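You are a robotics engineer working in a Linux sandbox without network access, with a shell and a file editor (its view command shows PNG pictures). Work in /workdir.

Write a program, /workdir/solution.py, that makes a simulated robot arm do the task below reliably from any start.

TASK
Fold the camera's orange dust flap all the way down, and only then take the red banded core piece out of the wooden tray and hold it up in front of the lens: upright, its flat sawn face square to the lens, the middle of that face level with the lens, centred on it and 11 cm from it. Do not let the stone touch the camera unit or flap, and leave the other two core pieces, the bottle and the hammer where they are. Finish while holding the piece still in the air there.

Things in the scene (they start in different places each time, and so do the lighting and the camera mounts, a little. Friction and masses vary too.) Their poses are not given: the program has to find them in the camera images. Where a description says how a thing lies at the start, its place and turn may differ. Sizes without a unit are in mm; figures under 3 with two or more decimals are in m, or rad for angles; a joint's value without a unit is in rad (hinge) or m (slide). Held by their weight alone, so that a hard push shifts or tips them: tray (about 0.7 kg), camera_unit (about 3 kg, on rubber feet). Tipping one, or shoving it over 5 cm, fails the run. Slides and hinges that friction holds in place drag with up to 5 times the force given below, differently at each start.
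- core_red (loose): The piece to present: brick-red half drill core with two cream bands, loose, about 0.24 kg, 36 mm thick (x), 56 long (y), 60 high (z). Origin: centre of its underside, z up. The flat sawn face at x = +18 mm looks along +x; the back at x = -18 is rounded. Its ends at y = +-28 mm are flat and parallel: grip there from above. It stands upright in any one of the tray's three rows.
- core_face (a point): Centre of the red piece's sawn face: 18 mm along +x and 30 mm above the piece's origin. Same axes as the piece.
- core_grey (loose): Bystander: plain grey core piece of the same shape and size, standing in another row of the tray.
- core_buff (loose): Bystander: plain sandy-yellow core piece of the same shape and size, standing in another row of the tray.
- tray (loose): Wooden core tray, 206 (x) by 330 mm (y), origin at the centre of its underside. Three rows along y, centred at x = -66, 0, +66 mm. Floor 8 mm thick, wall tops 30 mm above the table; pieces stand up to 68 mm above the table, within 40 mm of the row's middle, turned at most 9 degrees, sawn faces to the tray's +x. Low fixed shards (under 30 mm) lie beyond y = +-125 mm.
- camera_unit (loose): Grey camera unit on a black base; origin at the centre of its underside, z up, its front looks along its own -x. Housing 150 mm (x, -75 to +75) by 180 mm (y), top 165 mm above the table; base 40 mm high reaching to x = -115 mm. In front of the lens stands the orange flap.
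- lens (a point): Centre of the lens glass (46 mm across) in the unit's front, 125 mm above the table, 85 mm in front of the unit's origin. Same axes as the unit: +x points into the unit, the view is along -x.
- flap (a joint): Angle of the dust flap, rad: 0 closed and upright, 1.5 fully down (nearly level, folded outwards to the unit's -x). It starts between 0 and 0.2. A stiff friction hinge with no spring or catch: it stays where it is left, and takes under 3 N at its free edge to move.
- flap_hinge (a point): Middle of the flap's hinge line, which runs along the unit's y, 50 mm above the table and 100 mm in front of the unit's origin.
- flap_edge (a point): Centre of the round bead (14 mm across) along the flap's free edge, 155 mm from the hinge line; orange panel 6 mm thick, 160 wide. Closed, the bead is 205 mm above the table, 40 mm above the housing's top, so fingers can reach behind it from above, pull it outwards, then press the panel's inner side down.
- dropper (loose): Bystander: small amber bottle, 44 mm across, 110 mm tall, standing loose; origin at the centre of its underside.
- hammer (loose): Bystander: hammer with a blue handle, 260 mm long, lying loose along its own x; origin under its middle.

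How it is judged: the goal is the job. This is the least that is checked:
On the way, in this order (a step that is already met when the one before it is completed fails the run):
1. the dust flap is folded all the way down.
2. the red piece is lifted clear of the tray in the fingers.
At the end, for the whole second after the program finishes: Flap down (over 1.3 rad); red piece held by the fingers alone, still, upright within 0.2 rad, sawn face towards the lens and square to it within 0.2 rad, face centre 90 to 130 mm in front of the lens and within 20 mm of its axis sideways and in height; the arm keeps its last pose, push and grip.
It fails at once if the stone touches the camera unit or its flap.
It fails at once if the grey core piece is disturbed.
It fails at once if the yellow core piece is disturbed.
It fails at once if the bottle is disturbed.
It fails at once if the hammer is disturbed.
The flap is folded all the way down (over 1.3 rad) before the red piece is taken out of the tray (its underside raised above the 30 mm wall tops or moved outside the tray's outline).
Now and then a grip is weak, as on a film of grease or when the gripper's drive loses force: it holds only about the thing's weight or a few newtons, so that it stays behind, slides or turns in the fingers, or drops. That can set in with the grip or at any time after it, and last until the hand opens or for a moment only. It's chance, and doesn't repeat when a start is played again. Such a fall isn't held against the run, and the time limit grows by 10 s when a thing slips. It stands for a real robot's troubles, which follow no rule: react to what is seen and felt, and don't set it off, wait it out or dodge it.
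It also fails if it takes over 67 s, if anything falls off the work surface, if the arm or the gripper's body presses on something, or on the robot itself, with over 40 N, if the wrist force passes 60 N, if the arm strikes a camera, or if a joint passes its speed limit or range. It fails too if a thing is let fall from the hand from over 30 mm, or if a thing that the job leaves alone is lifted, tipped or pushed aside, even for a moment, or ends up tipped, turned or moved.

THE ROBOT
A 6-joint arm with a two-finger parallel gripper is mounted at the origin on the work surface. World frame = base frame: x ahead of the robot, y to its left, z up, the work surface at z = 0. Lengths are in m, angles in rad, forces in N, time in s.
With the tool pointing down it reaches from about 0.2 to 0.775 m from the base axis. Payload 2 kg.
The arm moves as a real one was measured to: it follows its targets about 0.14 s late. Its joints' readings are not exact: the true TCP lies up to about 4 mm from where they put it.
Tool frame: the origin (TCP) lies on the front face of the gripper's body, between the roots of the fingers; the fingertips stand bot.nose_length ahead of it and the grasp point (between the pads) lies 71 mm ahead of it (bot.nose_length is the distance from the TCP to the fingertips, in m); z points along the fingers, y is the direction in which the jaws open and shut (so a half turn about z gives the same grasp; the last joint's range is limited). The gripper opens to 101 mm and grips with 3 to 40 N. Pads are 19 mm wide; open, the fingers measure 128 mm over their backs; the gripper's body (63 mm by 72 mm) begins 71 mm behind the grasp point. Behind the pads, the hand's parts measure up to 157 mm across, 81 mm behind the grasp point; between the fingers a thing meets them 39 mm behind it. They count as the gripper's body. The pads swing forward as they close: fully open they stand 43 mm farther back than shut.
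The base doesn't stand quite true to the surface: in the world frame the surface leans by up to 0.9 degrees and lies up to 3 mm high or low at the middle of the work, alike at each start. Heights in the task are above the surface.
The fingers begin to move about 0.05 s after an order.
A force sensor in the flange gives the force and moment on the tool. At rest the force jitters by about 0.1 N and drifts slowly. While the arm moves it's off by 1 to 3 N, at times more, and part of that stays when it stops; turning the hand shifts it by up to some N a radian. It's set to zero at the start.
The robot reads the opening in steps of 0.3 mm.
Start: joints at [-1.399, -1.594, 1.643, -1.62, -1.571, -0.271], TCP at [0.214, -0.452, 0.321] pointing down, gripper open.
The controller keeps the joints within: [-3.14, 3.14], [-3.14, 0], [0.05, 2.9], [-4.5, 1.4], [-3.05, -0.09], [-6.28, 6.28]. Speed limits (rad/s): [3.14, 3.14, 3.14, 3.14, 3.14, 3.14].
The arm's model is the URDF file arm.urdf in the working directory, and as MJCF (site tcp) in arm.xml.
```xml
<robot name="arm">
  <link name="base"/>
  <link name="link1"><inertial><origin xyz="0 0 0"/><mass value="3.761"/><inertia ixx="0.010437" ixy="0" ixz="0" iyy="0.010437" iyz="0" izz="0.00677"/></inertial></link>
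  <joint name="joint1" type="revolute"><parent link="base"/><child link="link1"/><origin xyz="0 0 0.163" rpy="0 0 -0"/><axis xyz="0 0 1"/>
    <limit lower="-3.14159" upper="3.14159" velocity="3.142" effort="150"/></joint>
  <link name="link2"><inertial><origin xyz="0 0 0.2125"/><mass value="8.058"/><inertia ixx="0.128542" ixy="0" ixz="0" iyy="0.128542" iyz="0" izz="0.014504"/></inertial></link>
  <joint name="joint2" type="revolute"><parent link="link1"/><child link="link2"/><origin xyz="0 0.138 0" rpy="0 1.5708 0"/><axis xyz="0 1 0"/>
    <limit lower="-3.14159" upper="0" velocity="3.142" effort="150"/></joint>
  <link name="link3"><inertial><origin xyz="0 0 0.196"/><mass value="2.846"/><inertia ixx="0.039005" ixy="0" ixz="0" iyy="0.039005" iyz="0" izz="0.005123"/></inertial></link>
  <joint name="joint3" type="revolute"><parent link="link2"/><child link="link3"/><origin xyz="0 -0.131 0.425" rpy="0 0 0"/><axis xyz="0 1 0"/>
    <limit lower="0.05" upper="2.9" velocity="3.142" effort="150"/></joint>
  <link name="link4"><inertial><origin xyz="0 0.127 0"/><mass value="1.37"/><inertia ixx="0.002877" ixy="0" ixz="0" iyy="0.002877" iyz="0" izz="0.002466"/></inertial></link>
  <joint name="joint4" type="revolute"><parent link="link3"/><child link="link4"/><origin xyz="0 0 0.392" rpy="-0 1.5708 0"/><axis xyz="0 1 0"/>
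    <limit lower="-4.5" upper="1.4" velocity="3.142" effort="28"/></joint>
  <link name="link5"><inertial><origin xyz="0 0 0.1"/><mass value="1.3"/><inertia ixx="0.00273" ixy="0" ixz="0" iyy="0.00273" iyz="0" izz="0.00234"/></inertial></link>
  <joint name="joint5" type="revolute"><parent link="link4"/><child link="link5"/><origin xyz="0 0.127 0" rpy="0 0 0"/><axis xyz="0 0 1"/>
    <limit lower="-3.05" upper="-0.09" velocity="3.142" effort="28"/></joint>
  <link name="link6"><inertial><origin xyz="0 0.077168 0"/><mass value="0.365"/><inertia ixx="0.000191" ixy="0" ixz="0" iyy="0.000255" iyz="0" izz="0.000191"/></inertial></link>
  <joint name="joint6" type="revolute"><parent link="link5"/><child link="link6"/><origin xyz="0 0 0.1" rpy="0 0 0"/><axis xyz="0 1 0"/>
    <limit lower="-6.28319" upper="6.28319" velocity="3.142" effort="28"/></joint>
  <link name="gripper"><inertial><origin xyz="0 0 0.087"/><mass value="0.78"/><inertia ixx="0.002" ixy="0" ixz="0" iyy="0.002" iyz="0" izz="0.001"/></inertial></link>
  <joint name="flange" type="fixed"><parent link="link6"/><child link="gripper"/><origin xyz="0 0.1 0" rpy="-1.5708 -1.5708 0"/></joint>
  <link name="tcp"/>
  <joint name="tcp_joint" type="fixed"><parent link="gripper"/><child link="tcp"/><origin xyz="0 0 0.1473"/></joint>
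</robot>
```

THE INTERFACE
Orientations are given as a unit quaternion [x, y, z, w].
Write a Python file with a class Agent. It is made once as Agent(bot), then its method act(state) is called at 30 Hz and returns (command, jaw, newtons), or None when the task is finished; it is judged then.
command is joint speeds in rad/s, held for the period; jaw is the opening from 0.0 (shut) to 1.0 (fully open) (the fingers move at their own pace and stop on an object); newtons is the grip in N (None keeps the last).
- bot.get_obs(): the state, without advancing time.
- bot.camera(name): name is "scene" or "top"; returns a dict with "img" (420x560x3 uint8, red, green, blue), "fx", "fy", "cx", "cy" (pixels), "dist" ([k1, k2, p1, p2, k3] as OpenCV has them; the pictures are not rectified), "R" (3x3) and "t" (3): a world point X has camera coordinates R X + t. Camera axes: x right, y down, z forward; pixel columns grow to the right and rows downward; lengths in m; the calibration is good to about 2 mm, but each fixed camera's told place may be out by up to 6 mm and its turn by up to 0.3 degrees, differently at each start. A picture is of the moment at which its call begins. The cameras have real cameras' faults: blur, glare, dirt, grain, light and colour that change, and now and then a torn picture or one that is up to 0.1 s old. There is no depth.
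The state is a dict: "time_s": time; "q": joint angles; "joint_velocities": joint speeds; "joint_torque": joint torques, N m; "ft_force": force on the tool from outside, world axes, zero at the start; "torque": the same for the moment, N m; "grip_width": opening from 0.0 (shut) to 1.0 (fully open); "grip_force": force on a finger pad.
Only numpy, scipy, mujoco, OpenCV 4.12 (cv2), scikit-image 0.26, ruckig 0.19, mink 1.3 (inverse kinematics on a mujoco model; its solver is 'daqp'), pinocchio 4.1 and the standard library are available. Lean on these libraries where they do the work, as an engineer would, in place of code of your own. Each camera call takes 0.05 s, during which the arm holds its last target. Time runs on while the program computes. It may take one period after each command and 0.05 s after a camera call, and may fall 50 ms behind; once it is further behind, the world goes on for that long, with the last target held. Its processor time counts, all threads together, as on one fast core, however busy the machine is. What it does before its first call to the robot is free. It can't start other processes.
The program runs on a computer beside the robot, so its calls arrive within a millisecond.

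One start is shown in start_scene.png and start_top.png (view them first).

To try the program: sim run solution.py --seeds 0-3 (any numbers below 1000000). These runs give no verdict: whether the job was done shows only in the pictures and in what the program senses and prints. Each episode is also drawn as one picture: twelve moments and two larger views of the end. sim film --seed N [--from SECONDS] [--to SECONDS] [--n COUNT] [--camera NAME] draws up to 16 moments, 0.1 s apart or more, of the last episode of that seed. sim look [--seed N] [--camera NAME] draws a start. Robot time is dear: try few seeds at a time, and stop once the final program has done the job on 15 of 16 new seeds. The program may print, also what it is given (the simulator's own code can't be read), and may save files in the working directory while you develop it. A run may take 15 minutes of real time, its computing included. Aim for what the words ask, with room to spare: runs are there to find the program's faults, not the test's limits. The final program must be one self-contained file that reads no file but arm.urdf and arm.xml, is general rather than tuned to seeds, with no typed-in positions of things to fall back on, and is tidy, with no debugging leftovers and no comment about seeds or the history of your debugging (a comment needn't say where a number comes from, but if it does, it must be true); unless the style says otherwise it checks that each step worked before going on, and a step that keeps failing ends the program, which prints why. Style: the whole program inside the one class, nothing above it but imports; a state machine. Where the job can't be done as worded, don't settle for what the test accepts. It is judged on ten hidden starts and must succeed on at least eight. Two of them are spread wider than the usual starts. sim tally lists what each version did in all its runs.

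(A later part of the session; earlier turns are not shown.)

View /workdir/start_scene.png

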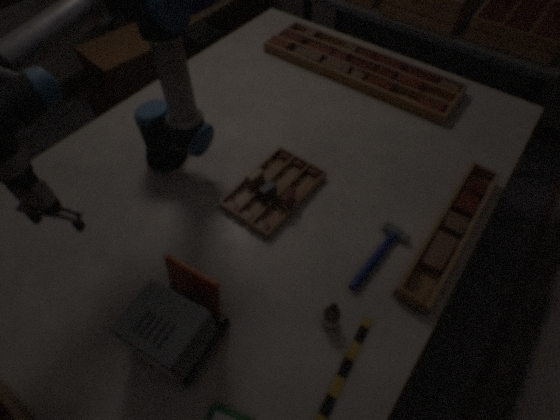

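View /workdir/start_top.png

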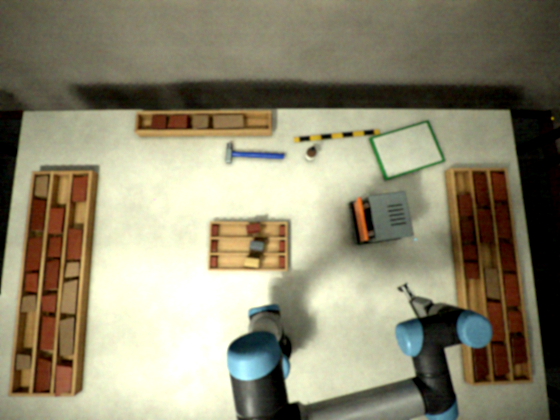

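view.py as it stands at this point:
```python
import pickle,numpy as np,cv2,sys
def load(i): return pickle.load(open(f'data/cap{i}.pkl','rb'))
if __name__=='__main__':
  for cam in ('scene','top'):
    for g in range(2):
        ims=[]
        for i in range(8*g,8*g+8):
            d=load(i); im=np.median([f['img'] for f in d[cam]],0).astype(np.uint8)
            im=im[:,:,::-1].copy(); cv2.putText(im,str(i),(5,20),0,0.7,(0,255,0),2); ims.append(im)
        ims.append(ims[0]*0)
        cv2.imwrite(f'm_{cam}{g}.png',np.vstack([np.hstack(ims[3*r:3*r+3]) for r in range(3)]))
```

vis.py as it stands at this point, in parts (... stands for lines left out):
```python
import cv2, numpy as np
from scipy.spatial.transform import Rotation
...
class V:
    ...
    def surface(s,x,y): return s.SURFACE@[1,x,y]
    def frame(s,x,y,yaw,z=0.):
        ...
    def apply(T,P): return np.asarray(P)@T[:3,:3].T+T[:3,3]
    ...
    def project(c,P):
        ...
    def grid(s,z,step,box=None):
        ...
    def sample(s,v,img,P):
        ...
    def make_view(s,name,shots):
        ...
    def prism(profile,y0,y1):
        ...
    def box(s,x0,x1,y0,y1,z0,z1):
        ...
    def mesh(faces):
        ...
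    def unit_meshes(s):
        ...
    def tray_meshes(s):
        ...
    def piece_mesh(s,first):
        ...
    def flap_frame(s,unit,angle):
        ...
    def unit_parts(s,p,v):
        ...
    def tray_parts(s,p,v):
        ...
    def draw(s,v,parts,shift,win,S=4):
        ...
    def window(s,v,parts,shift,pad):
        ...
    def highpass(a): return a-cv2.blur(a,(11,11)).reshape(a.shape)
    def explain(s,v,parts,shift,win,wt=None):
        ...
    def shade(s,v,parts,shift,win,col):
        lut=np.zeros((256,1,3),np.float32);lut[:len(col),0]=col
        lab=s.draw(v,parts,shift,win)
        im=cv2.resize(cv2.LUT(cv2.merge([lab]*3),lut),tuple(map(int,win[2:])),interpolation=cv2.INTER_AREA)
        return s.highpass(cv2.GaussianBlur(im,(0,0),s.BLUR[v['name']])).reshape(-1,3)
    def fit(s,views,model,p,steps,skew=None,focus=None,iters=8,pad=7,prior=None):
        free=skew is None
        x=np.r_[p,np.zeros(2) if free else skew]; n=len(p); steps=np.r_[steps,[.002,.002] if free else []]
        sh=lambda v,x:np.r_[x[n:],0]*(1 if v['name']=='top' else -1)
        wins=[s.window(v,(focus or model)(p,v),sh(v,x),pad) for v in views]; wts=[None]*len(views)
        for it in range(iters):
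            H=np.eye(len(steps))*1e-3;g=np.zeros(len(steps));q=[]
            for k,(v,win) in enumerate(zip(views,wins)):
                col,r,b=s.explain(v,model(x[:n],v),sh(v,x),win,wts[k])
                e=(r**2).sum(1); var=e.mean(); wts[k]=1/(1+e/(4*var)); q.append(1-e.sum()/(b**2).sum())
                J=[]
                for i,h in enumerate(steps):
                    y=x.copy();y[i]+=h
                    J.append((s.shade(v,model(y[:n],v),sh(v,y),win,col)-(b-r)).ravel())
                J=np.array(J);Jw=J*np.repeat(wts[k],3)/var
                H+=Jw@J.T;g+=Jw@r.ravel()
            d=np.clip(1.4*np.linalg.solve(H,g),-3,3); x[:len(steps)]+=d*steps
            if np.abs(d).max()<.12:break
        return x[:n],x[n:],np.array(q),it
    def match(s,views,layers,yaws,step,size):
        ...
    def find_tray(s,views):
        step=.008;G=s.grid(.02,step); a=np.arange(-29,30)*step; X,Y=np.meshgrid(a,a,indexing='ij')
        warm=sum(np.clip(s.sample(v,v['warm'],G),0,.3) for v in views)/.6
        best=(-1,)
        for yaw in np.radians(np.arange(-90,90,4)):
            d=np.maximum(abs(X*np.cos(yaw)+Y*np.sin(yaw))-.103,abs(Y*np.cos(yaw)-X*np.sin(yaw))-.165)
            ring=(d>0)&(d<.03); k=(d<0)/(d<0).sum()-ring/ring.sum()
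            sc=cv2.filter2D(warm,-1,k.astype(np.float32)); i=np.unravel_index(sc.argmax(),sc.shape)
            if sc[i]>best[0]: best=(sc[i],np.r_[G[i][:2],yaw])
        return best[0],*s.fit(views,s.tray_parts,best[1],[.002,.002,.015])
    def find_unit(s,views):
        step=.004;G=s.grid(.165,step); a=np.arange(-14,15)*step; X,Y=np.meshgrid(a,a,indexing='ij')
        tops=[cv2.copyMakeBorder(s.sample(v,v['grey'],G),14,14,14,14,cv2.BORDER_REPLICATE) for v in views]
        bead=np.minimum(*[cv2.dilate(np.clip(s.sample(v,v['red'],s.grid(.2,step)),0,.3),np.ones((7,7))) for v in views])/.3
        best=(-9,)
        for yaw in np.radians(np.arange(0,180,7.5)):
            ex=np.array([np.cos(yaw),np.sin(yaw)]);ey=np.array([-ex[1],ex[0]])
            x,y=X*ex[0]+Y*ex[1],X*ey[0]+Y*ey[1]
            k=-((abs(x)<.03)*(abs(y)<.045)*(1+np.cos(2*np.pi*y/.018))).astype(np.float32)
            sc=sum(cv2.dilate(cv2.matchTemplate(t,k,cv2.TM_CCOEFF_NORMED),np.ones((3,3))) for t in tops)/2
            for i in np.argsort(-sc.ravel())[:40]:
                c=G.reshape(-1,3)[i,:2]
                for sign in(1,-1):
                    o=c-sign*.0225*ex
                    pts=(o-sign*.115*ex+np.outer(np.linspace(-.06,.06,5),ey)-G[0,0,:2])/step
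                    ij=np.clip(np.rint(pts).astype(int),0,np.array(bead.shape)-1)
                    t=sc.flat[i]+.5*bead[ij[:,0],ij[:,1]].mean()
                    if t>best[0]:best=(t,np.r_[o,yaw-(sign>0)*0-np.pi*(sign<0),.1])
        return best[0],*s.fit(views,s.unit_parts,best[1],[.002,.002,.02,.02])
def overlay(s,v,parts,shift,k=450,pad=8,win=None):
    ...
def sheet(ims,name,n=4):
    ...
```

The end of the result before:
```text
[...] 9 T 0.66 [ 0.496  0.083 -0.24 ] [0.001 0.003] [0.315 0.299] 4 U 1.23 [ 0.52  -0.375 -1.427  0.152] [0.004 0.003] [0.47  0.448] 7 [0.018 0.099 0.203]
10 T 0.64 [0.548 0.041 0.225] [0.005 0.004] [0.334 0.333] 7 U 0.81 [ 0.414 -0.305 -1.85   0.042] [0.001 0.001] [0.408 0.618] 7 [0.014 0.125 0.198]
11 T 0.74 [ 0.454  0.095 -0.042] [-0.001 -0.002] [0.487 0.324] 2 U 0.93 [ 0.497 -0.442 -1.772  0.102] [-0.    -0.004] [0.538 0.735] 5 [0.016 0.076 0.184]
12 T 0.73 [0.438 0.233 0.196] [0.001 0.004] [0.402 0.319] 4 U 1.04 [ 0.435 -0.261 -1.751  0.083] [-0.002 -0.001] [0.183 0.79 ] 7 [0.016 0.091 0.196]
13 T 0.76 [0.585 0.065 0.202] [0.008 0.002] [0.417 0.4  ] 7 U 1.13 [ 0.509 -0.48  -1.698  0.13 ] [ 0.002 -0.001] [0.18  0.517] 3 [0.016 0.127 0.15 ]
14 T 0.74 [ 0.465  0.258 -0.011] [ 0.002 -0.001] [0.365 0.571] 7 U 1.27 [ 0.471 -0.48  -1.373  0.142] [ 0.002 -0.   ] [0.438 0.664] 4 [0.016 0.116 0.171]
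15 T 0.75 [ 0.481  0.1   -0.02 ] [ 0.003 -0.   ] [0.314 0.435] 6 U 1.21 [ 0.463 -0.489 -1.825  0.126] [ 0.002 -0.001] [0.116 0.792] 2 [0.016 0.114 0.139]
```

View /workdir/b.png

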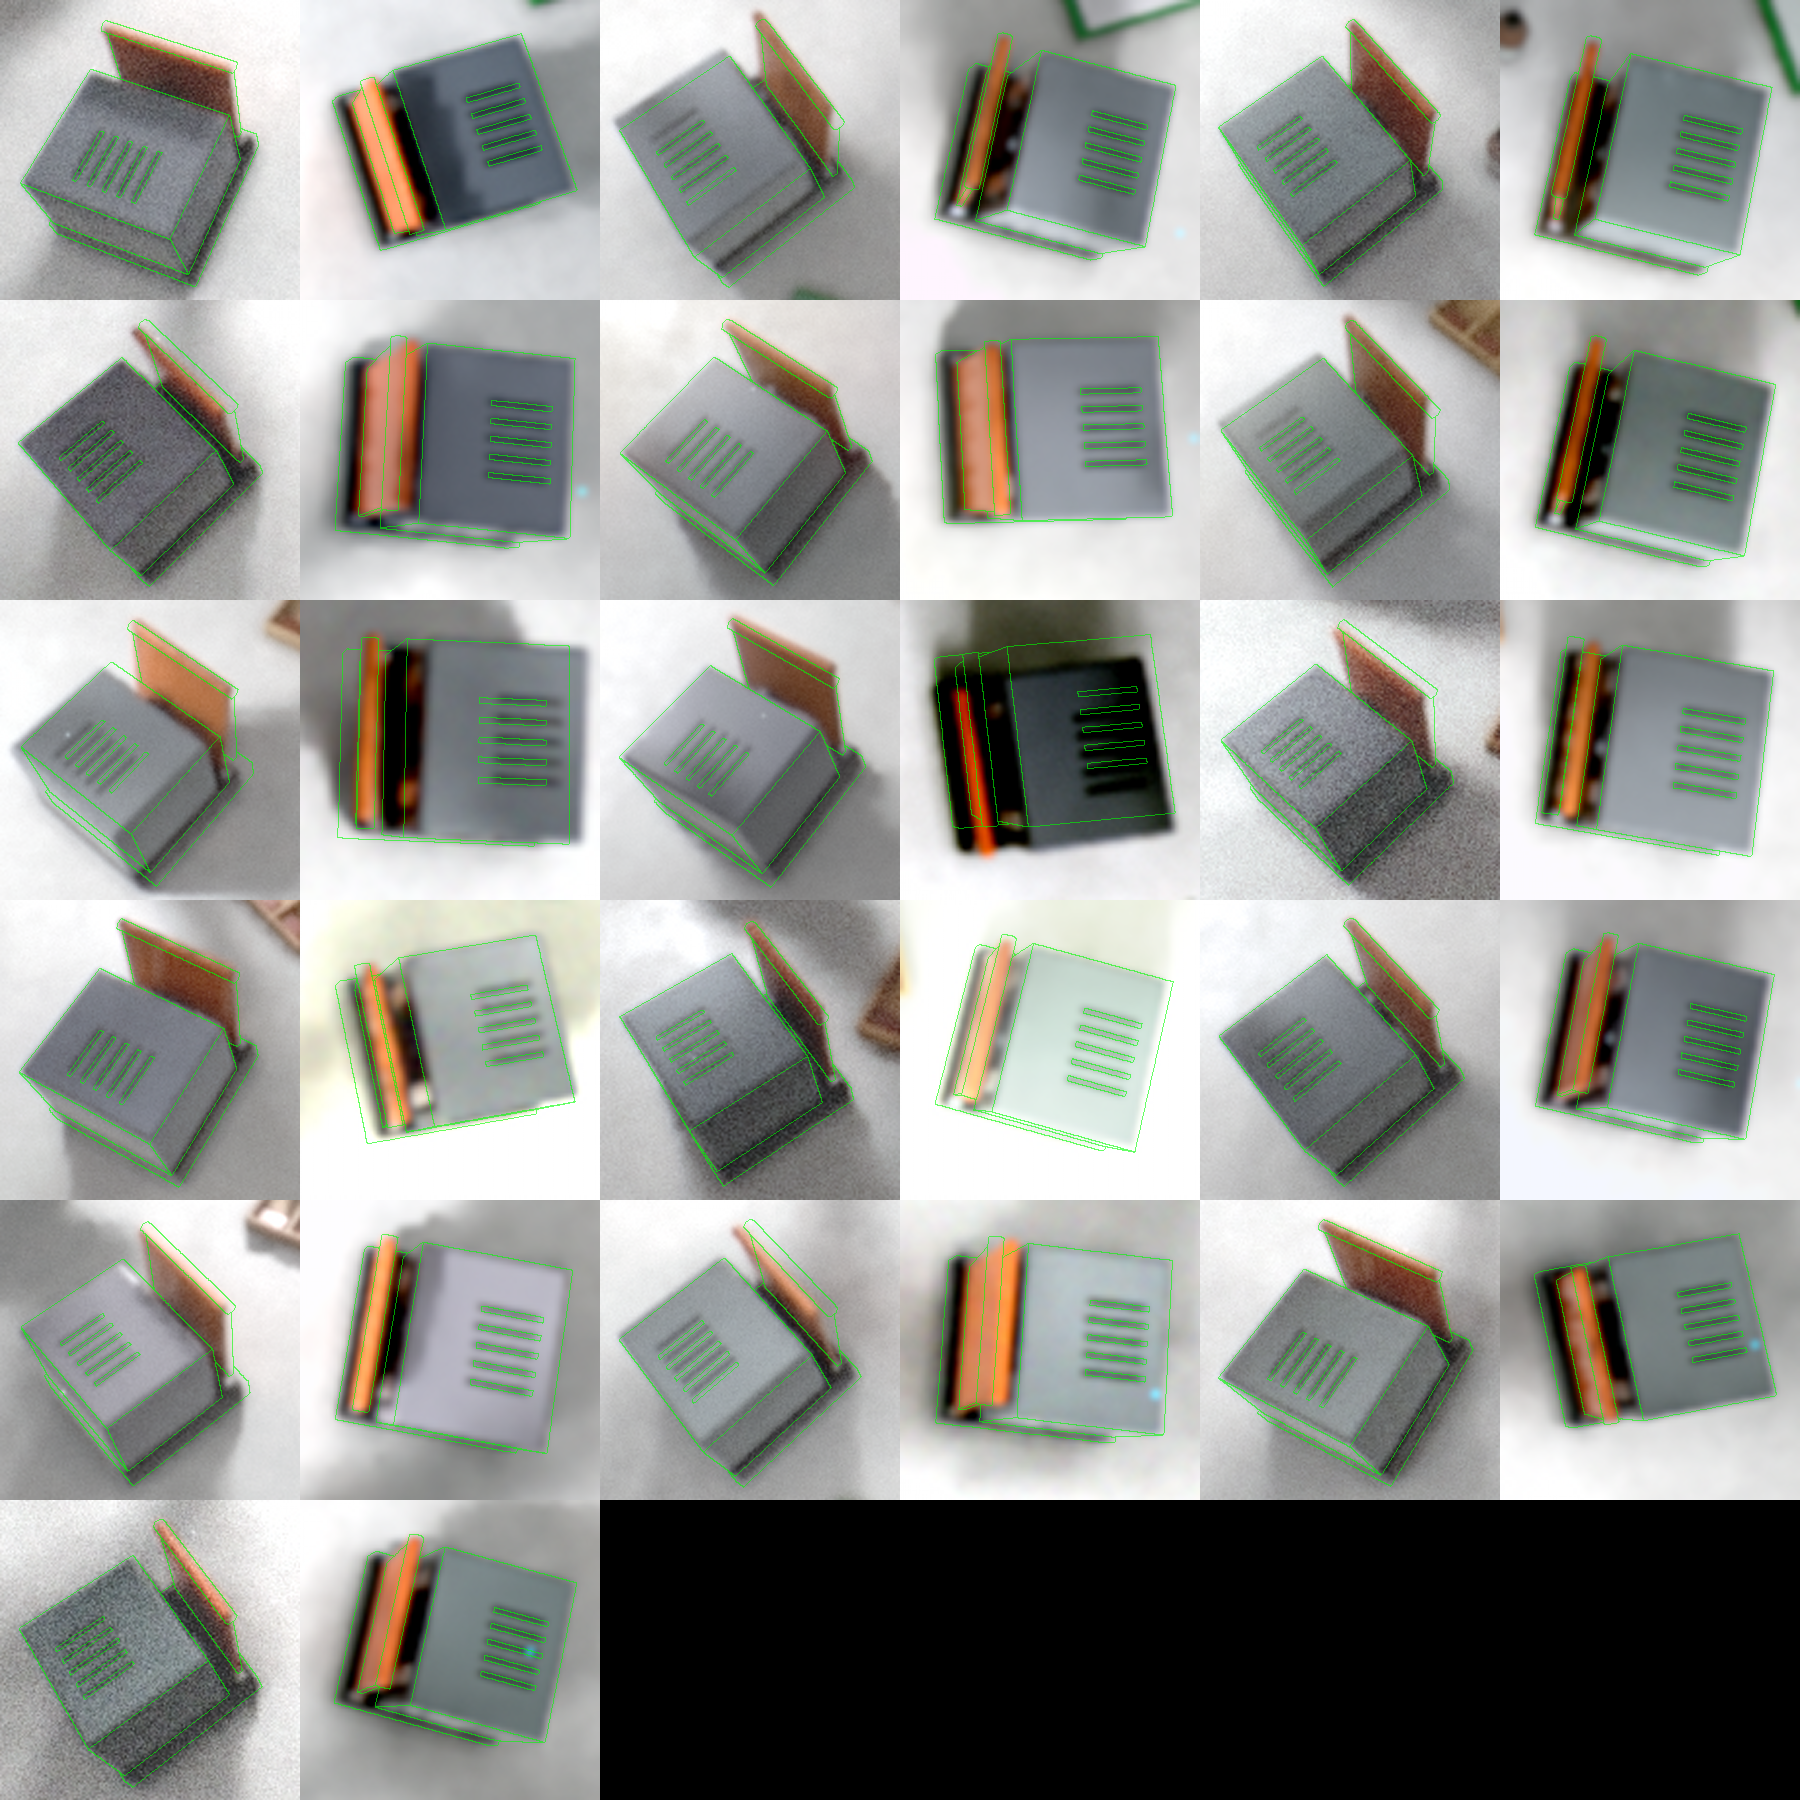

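```bash
cd /workdir; python - <<'E'
import re
s=open('vis.py').read()
s=s.replace("""                e=(r**2).sum(1); var=e.mean(); wts[k]=1/(1+e/(4*var)); q.append(1-e.sum()/(b**2).sum())
""","""                C=r.T@r/len(r); W=np.linalg.inv(np.linalg.cholesky(C+.01*np.trace(C)*np.eye(3))).T
                e=((r@W)**2).sum(1); wts[k]=1/(1+e/9); q.append(1-e.sum()/((b@W)**2).sum())
""").replace("""J.append((s.shade(v,model(y[:n],v),sh(v,y),win,col)-(b-r)).ravel())""","""J.append(((s.shade(v,model(y[:n],v),sh(v,y),win,col)-(b-r))@W).ravel())""").replace("np.repeat(wts[k],3)/var","np.repeat(wts[k],3)").replace("g+=Jw@r.ravel()","g+=Jw@(r@W).ravel()")
s=s.replace("""        return best[0],*s.fit(views,s.unit_parts,best[1],[.002,.002,.02,.02])""","""        p=best[1]
        _,p,skew=max((s.register(views,s.unit_parts,np.r_[p[:2],p[2]+a,f],s.UCOL) for a in(-.07,0,.07) for f in(.02,.08,.14,.2)),key=lambda r:r[0])
        return _,*s.fit(views,s.unit_parts,p,[.002,.002,.02,.02],skew0=skew)
    UCOL=np.array([(1,1,1),(.15,.15,.15)]+[(.5,.5,.5)]*6+[(.15,.15,.15)]+[(.85,.4,.2)]*2+[(1.,.45,.2)],np.float32)
    OPP=np.array([(1/3,1/3,1/3),(1,0,-1),(1,-2,1)],np.float32)
    def register(s,views,model,p,col,reach=9):
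        score=0;moves=[]
        for v in views:
            parts=model(p,v); win=s.window(v,parts,0,5); u0,v0,w,h=win
            t=s.shade(v,parts,0,win,col).reshape(h,w,3)@s.OPP.T
            im=cv2.copyMakeBorder(v['img'],*[reach]*4,cv2.BORDER_REPLICATE)[v0:v0+h+2*reach,u0:u0+w+2*reach]
            im=s.highpass(im)@s.OPP.T
            m=sum(cv2.matchTemplate(im[...,c].copy(),t[...,c].copy(),cv2.TM_CCOEFF_NORMED)*w for c,w in enumerate((.5,.25,.25)))
            _,top,_,at=cv2.minMaxLoc(m); score+=top/len(views)
            o=np.r_[p[:2],.1]; J=np.array([s.project(v,o+.001*e)-s.project(v,o) for e in np.eye(3)[:2]]).T/.001
            moves.append(np.linalg.solve(J,np.array(at)-reach))
        return score,np.r_[p[:2]+np.mean(moves,0),p[2:]],(moves[1]-moves[0])/2""")
s=s.replace("prior=None):","skew0=(0,0)):").replace("np.zeros(2) if free else skew","skew0 if free else skew")
open('vis.py','w').write(s)
E
export OMP_NUM_THREADS=1 OPENBLAS_NUM_THREADS=1; python vis.py
```

View /workdir/b.png

```text
0 T 0.71 [0.556 0.29  0.029] [-0.003  0.005] [0.358 0.646] 6 U 0.70 [ 0.526 -0.376 -1.316  0.075] [-0.002  0.004] [0.534 0.856] 2 [0.041 0.115 0.217]
1 T 0.70 [0.571 0.126 0.019] [ 0.006 -0.002] [0.528 0.611] 7 U 0.63 [ 0.547 -0.455 -1.846  0.17 ] [ 0.008 -0.001] [0.595 0.717] 3 [0.029 0.134 0.238]
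2 T 0.73 [0.466 0.287 0.185] [ 0.003 -0.003] [0.502 0.587] 5 U 0.63 [ 0.597 -0.332 -1.805  0.126] [ 0.002 -0.002] [0.54 0.78] 4 [0.018 0.107 0.248]
3 T 0.71 [ 0.456  0.107 -0.231] [0.    0.003] [0.347 0.503] 5 U 0.66 [ 0.498 -0.465 -1.694  0.017] [0. 0.] [0.473 0.816] 1 [0.019 0.117 0.209]
4 T 0.70 [0.467 0.188 0.119] [0.006 0.002] [0.465 0.314] 7 U 0.67 [ 0.462 -0.422 -1.524  0.027] [ 0.002 -0.003] [0.536 0.869] 2 [0.02  0.128 0.224]
5 T 0.70 [ 0.589  0.116 -0.111] [ 0.005 -0.002] [0.397 0.574] 5 U 0.65 [ 0.527 -0.322 -1.802  0.123] [ 0.005 -0.003] [0.497 0.824] 3 [0.017 0.119 0.241]
6 T 0.72 [0.532 0.182 0.095] [-0.001 -0.002] [0.524 0.669] 2 U 0.68 [ 0.469 -0.313 -1.637  0.198] [ 0.001 -0.003] [0.475 0.794] 2 [0.017 0.078 0.225]
7 T 0.61 [ 0.454  0.118 -0.202] [0.012 0.004] [0.488 0.112] 7 U 0.71 [ 0.419 -0.402 -1.412  0.185] [-0.001 -0.001] [0.566 0.83 ] 3 [0.017 0.142 0.236]
8 T 0.71 [0.604 0.049 0.151] [ 0.001 -0.003] [0.324 0.69 ] 3 U 0.64 [ 0.408 -0.294 -1.72   0.06 ] [ 0.003 -0.004] [0.422 0.846] 3 [0.017 0.093 0.237]
9 T 0.66 [ 0.497  0.084 -0.236] [0.003 0.001] [0.32  0.306] 7 U 0.64 [ 0.522 -0.379 -1.419  0.153] [ 0.007 -0.001] [0.469 0.711] 2 [0.019 0.148 0.222]
10 T 0.64 [0.548 0.039 0.223] [0.005 0.002] [0.369 0.264] 7 U 0.61 [ 0.413 -0.305 -1.838  0.039] [0. 0.] [0.482 0.759] 2 [0.016 0.143 0.214]
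11 T 0.74 [ 0.454  0.094 -0.04 ] [-0.001 -0.003] [0.509 0.663] 2 U 0.66 [ 0.497 -0.442 -1.768  0.102] [-0.    -0.004] [0.55  0.798] 2 [0.016 0.079 0.227]
12 T 0.73 [0.434 0.234 0.194] [-0.003  0.005] [0.411 0.564] 5 U 0.59 [ 0.434 -0.264 -1.754  0.085] [-0.001  0.002] [0.491 0.866] 2 [0.021 0.116 0.213]
13 T 0.76 [0.581 0.064 0.204] [0.005 0.001] [0.411 0.577] 7 U 0.65 [ 0.506 -0.479 -1.706  0.021] [ 0.005 -0.001] [0.626 0.852] 2 [0.019 0.136 0.218]
14 T 0.74 [ 0.456  0.262 -0.014] [-0.001  0.   ] [0.437 0.553] 7 U 0.64 [ 0.471 -0.479 -1.37   0.139] [ 0.003 -0.001] [0.463 0.769] 2 [0.015 0.124 0.229]
15 T 0.75 [ 0.478  0.1   -0.022] [-0.     0.002] [0.351 0.567] 3 U 0.55 [ 0.463 -0.489 -1.822  0.121] [ 0.002 -0.001] [0.431 0.816] 2 [0.018 0.09  0.228]
```

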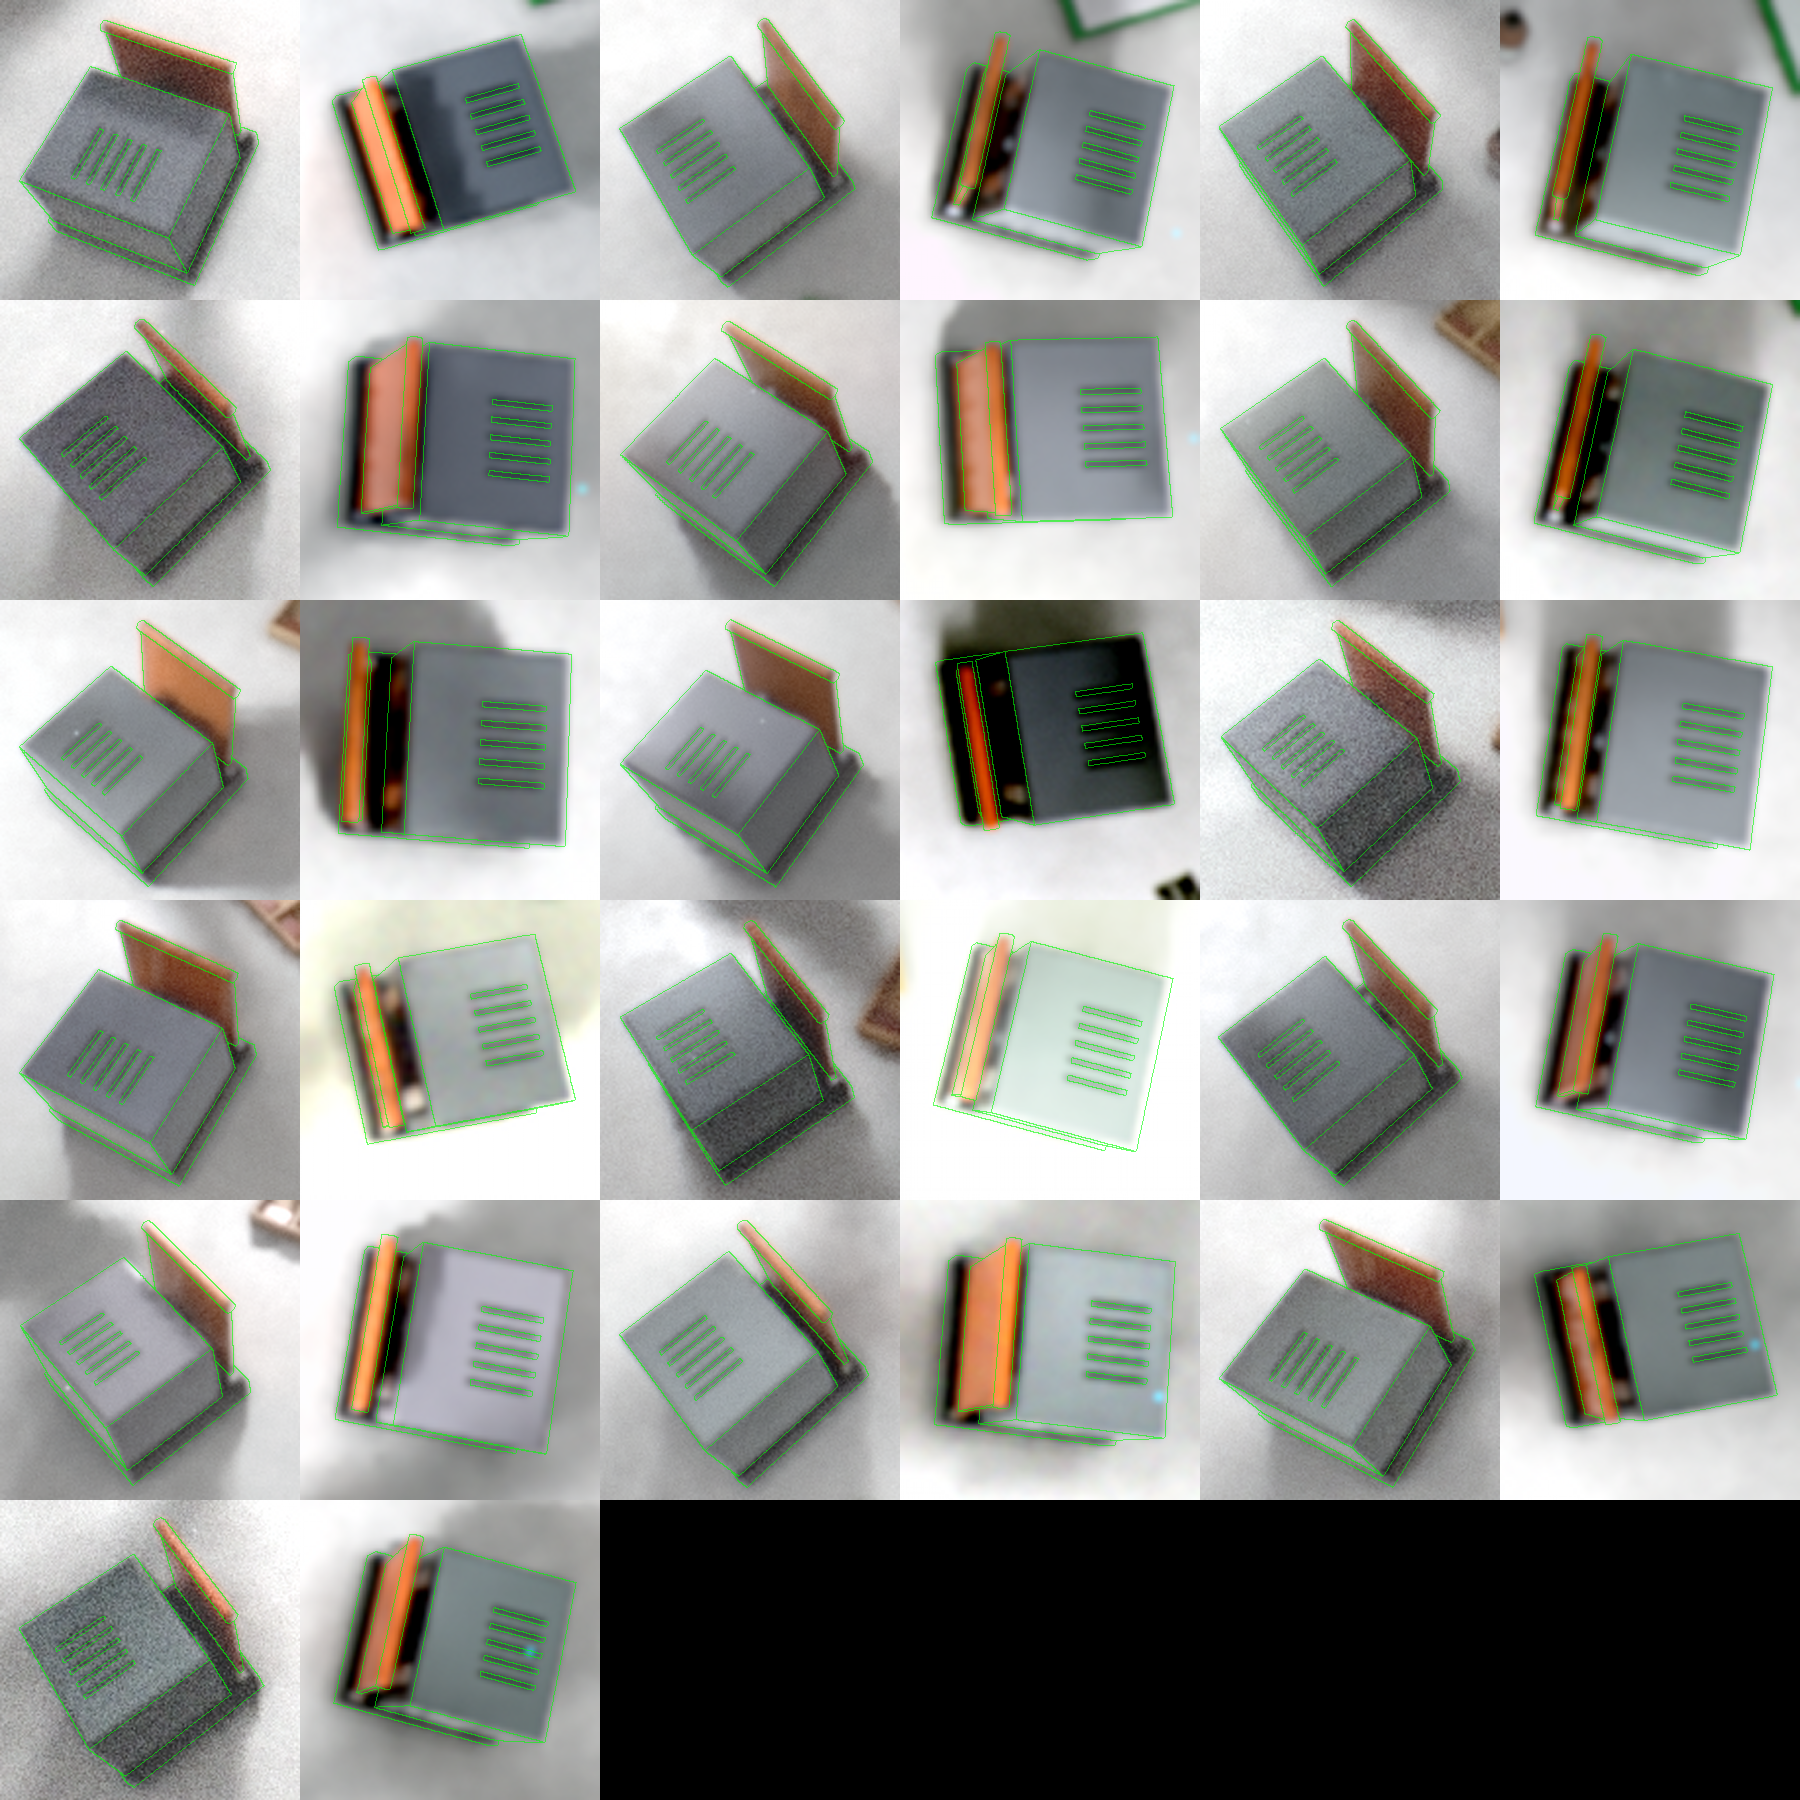

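```bash
cd /workdir; python - <<'E'
s=open('vis.py').read()
s=s.replace("""        return best[0],*s.fit(views,s.tray_parts,best[1],[.002,.002,.015])""","""        p=best[1]
        _,p,skew=max((s.register(views,s.tray_parts,p+[0,0,a],s.TCOL) for a in np.arange(-3,4)*.03),key=lambda r:r[0])
        return _,*s.fit(views,s.tray_parts,p,[.002,.002,.015],skew0=skew)
    TCOL=np.array([(1,1,1),(.7,.5,.3),(.4,.25,.1),(.4,.25,.1),(.3,.12,.08),(.5,.22,.17),(.6,.42,.25),(.6,.42,.25),(.85,.6,.35)],np.float32)""")
open('vis.py','w').write(s)
E
export OMP_NUM_THREADS=1 OPENBLAS_NUM_THREADS=1; python vis.py | cut -c1-70
cat > shape.py <<'E'
from vis import *; from view import load; import pickle
s=V();res=pickle.load(open('res.pkl','rb'))
VS=[[s.make_view(c,load(i)[c]) for c in('scene','top')] for i in range(16)]
def cost(which):
    s.um=s.unit_meshes();s.tm=s.tray_meshes();tot=0
    for i,vs in enumerate(VS):
        r=res[i][which];m=(s.tray_parts,s.unit_parts)[which]
        for j,(v,sg) in enumerate(zip(vs,(-1,1))):
            sh=sg*np.r_[r[2],0];key=(which,i,j)
            if key not in W:W[key]=s.window(v,m(r[1],v),sh,7)
            c,e,b=s.explain(v,m(r[1],v),sh,W[key]); C=e.T@e/len(e); tot+=np.log(np.linalg.det(C+.01*np.trace(C)*np.eye(3)))
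    return tot/32
W={}
for rnd in range(3):
  for which,D in((0,s.T),(1,s.U)):
    c0=cost(which)
    for DD,k,h in [(D,k,.001 if k not in('vp','vw','dw') else .0003) for k in D if k not in('hx','hy')]+([(s.BLUR,k,.1) for k in s.BLUR] if which else []):
        for sg in(1,-1):
            while True:
                DD[k]+=sg*h;c=cost(which)
                if c<c0-1e-4:c0=c
                else: DD[k]-=sg*h;break
    print(round(c0,3),{k:round(v,4) for k,v in D.items()},s.BLUR)
  s.um=s.unit_meshes();s.tm=s.tray_meshes()
  res=[((0,*s.fit(vs,s.tray_parts,r[0][1],[.002,.002,.015],skew0=r[0][2])),(0,*s.fit(vs,s.unit_parts,r[1][1],[.002,.002,.02,.02],skew0=r[1][2]))) for vs,r in zip(VS,res)]
E
python shape.py
```

View /workdir/a.png

```text
0 T 0.56 [0.555 0.29  0.029] [-0.004  0.005] [0.349 0.698] 2 U 0.70 [ 
1 T 0.60 [0.571 0.126 0.019] [ 0.006 -0.002] [0.535 0.604] 2 U 0.63 [ 
2 T 0.55 [0.466 0.287 0.186] [ 0.003 -0.003] [0.501 0.588] 2 U 0.63 [ 
3 T 0.50 [ 0.455  0.107 -0.231] [0.001 0.003] [0.357 0.501] 1 U 0.66 [
4 T 0.53 [0.461 0.186 0.118] [ 0. -0.] [0.465 0.496] 3 U 0.67 [ 0.462 
5 T 0.57 [ 0.589  0.116 -0.111] [ 0.005 -0.002] [0.405 0.574] 3 U 0.65
6 T 0.63 [0.532 0.182 0.095] [-0.001 -0.002] [0.527 0.669] 2 U 0.68 [ 
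7 T 0.47 [ 0.437  0.119 -0.204] [-0.004  0.004] [0.497 0.337] 2 U 0.71
8 T 0.57 [0.605 0.049 0.151] [ 0.001 -0.003] [0.323 0.695] 3 U 0.64 [ 
9 T 0.46 [ 0.493  0.086 -0.24 ] [ 0.006 -0.002] [0.394 0.307] 3 U 0.64
10 T 0.48 [0.545 0.038 0.225] [0.003 0.002] [0.369 0.28 ] 7 U 0.61 [ 0
11 T 0.63 [ 0.454  0.094 -0.039] [-0.001 -0.003] [0.508 0.662] 2 U 0.6
12 T 0.52 [0.434 0.234 0.194] [-0.003  0.005] [0.408 0.564] 3 U 0.59 [
13 T 0.55 [0.582 0.064 0.204] [0.005 0.001] [0.41  0.571] 5 U 0.65 [ 0
14 T 0.55 [ 0.455  0.262 -0.015] [-0.  0.] [0.439 0.55 ] 2 U 0.64 [ 0.
15 T 0.54 [ 0.478  0.1   -0.022] [-0.001  0.001] [0.351 0.577] 2 U 0.5
-21.066 {'w': 0.008, 's0': 0.13, 's1': 0.153, 'sx': 0.022, 'sz': 0.024, 'dw': 0.004} {'scene': 1.0, 'top': 1.0}
-24.151 {'bx0': -0.112, 'bx1': 0.076, 'by': 0.094, 'bz': 0.043, 'v0': -0.01, 'v1': 0.05, 'vp': 0.018, 'vw': 0.0031, 'fy': 0.079, 'by2': 0.077, 'hx': 0.075, 'hy': 0.09} {'scene': 1.9000000000000008, 'top': 1.1}
-21.241 {'w': 0.007, 's0': 0.13, 's1': 0.153, 'sx': 0.022, 'sz': 0.024, 'dw': 0.004} {'scene': 1.9000000000000008, 'top': 1.1}
-24.205 {'bx0': -0.111, 'bx1': 0.076, 'by': 0.094, 'bz': 0.044, 'v0': -0.01, 'v1': 0.05, 'vp': 0.018, 'vw': 0.0019, 'fy': 0.079, 'by2': 0.077, 'hx': 0.075, 'hy': 0.09} {'scene': 1.9000000000000008, 'top': 1.1}
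-21.24 {'w': 0.007, 's0': 0.13, 's1': 0.153, 'sx': 0.022, 'sz': 0.024, 'dw': 0.004} {'scene': 1.9000000000000008, 'top': 1.1}
-24.209 {'bx0': -0.111, 'bx1': 0.076, 'by': 0.094, 'bz': 0.041, 'v0': -0.009, 'v1': 0.05, 'vp': 0.018, 'vw': 0.0019, 'fy': 0.079, 'by2': 0.077, 'hx': 0.075, 'hy': 0.09} {'scene': 1.9000000000000008, 'top': 1.1}
```

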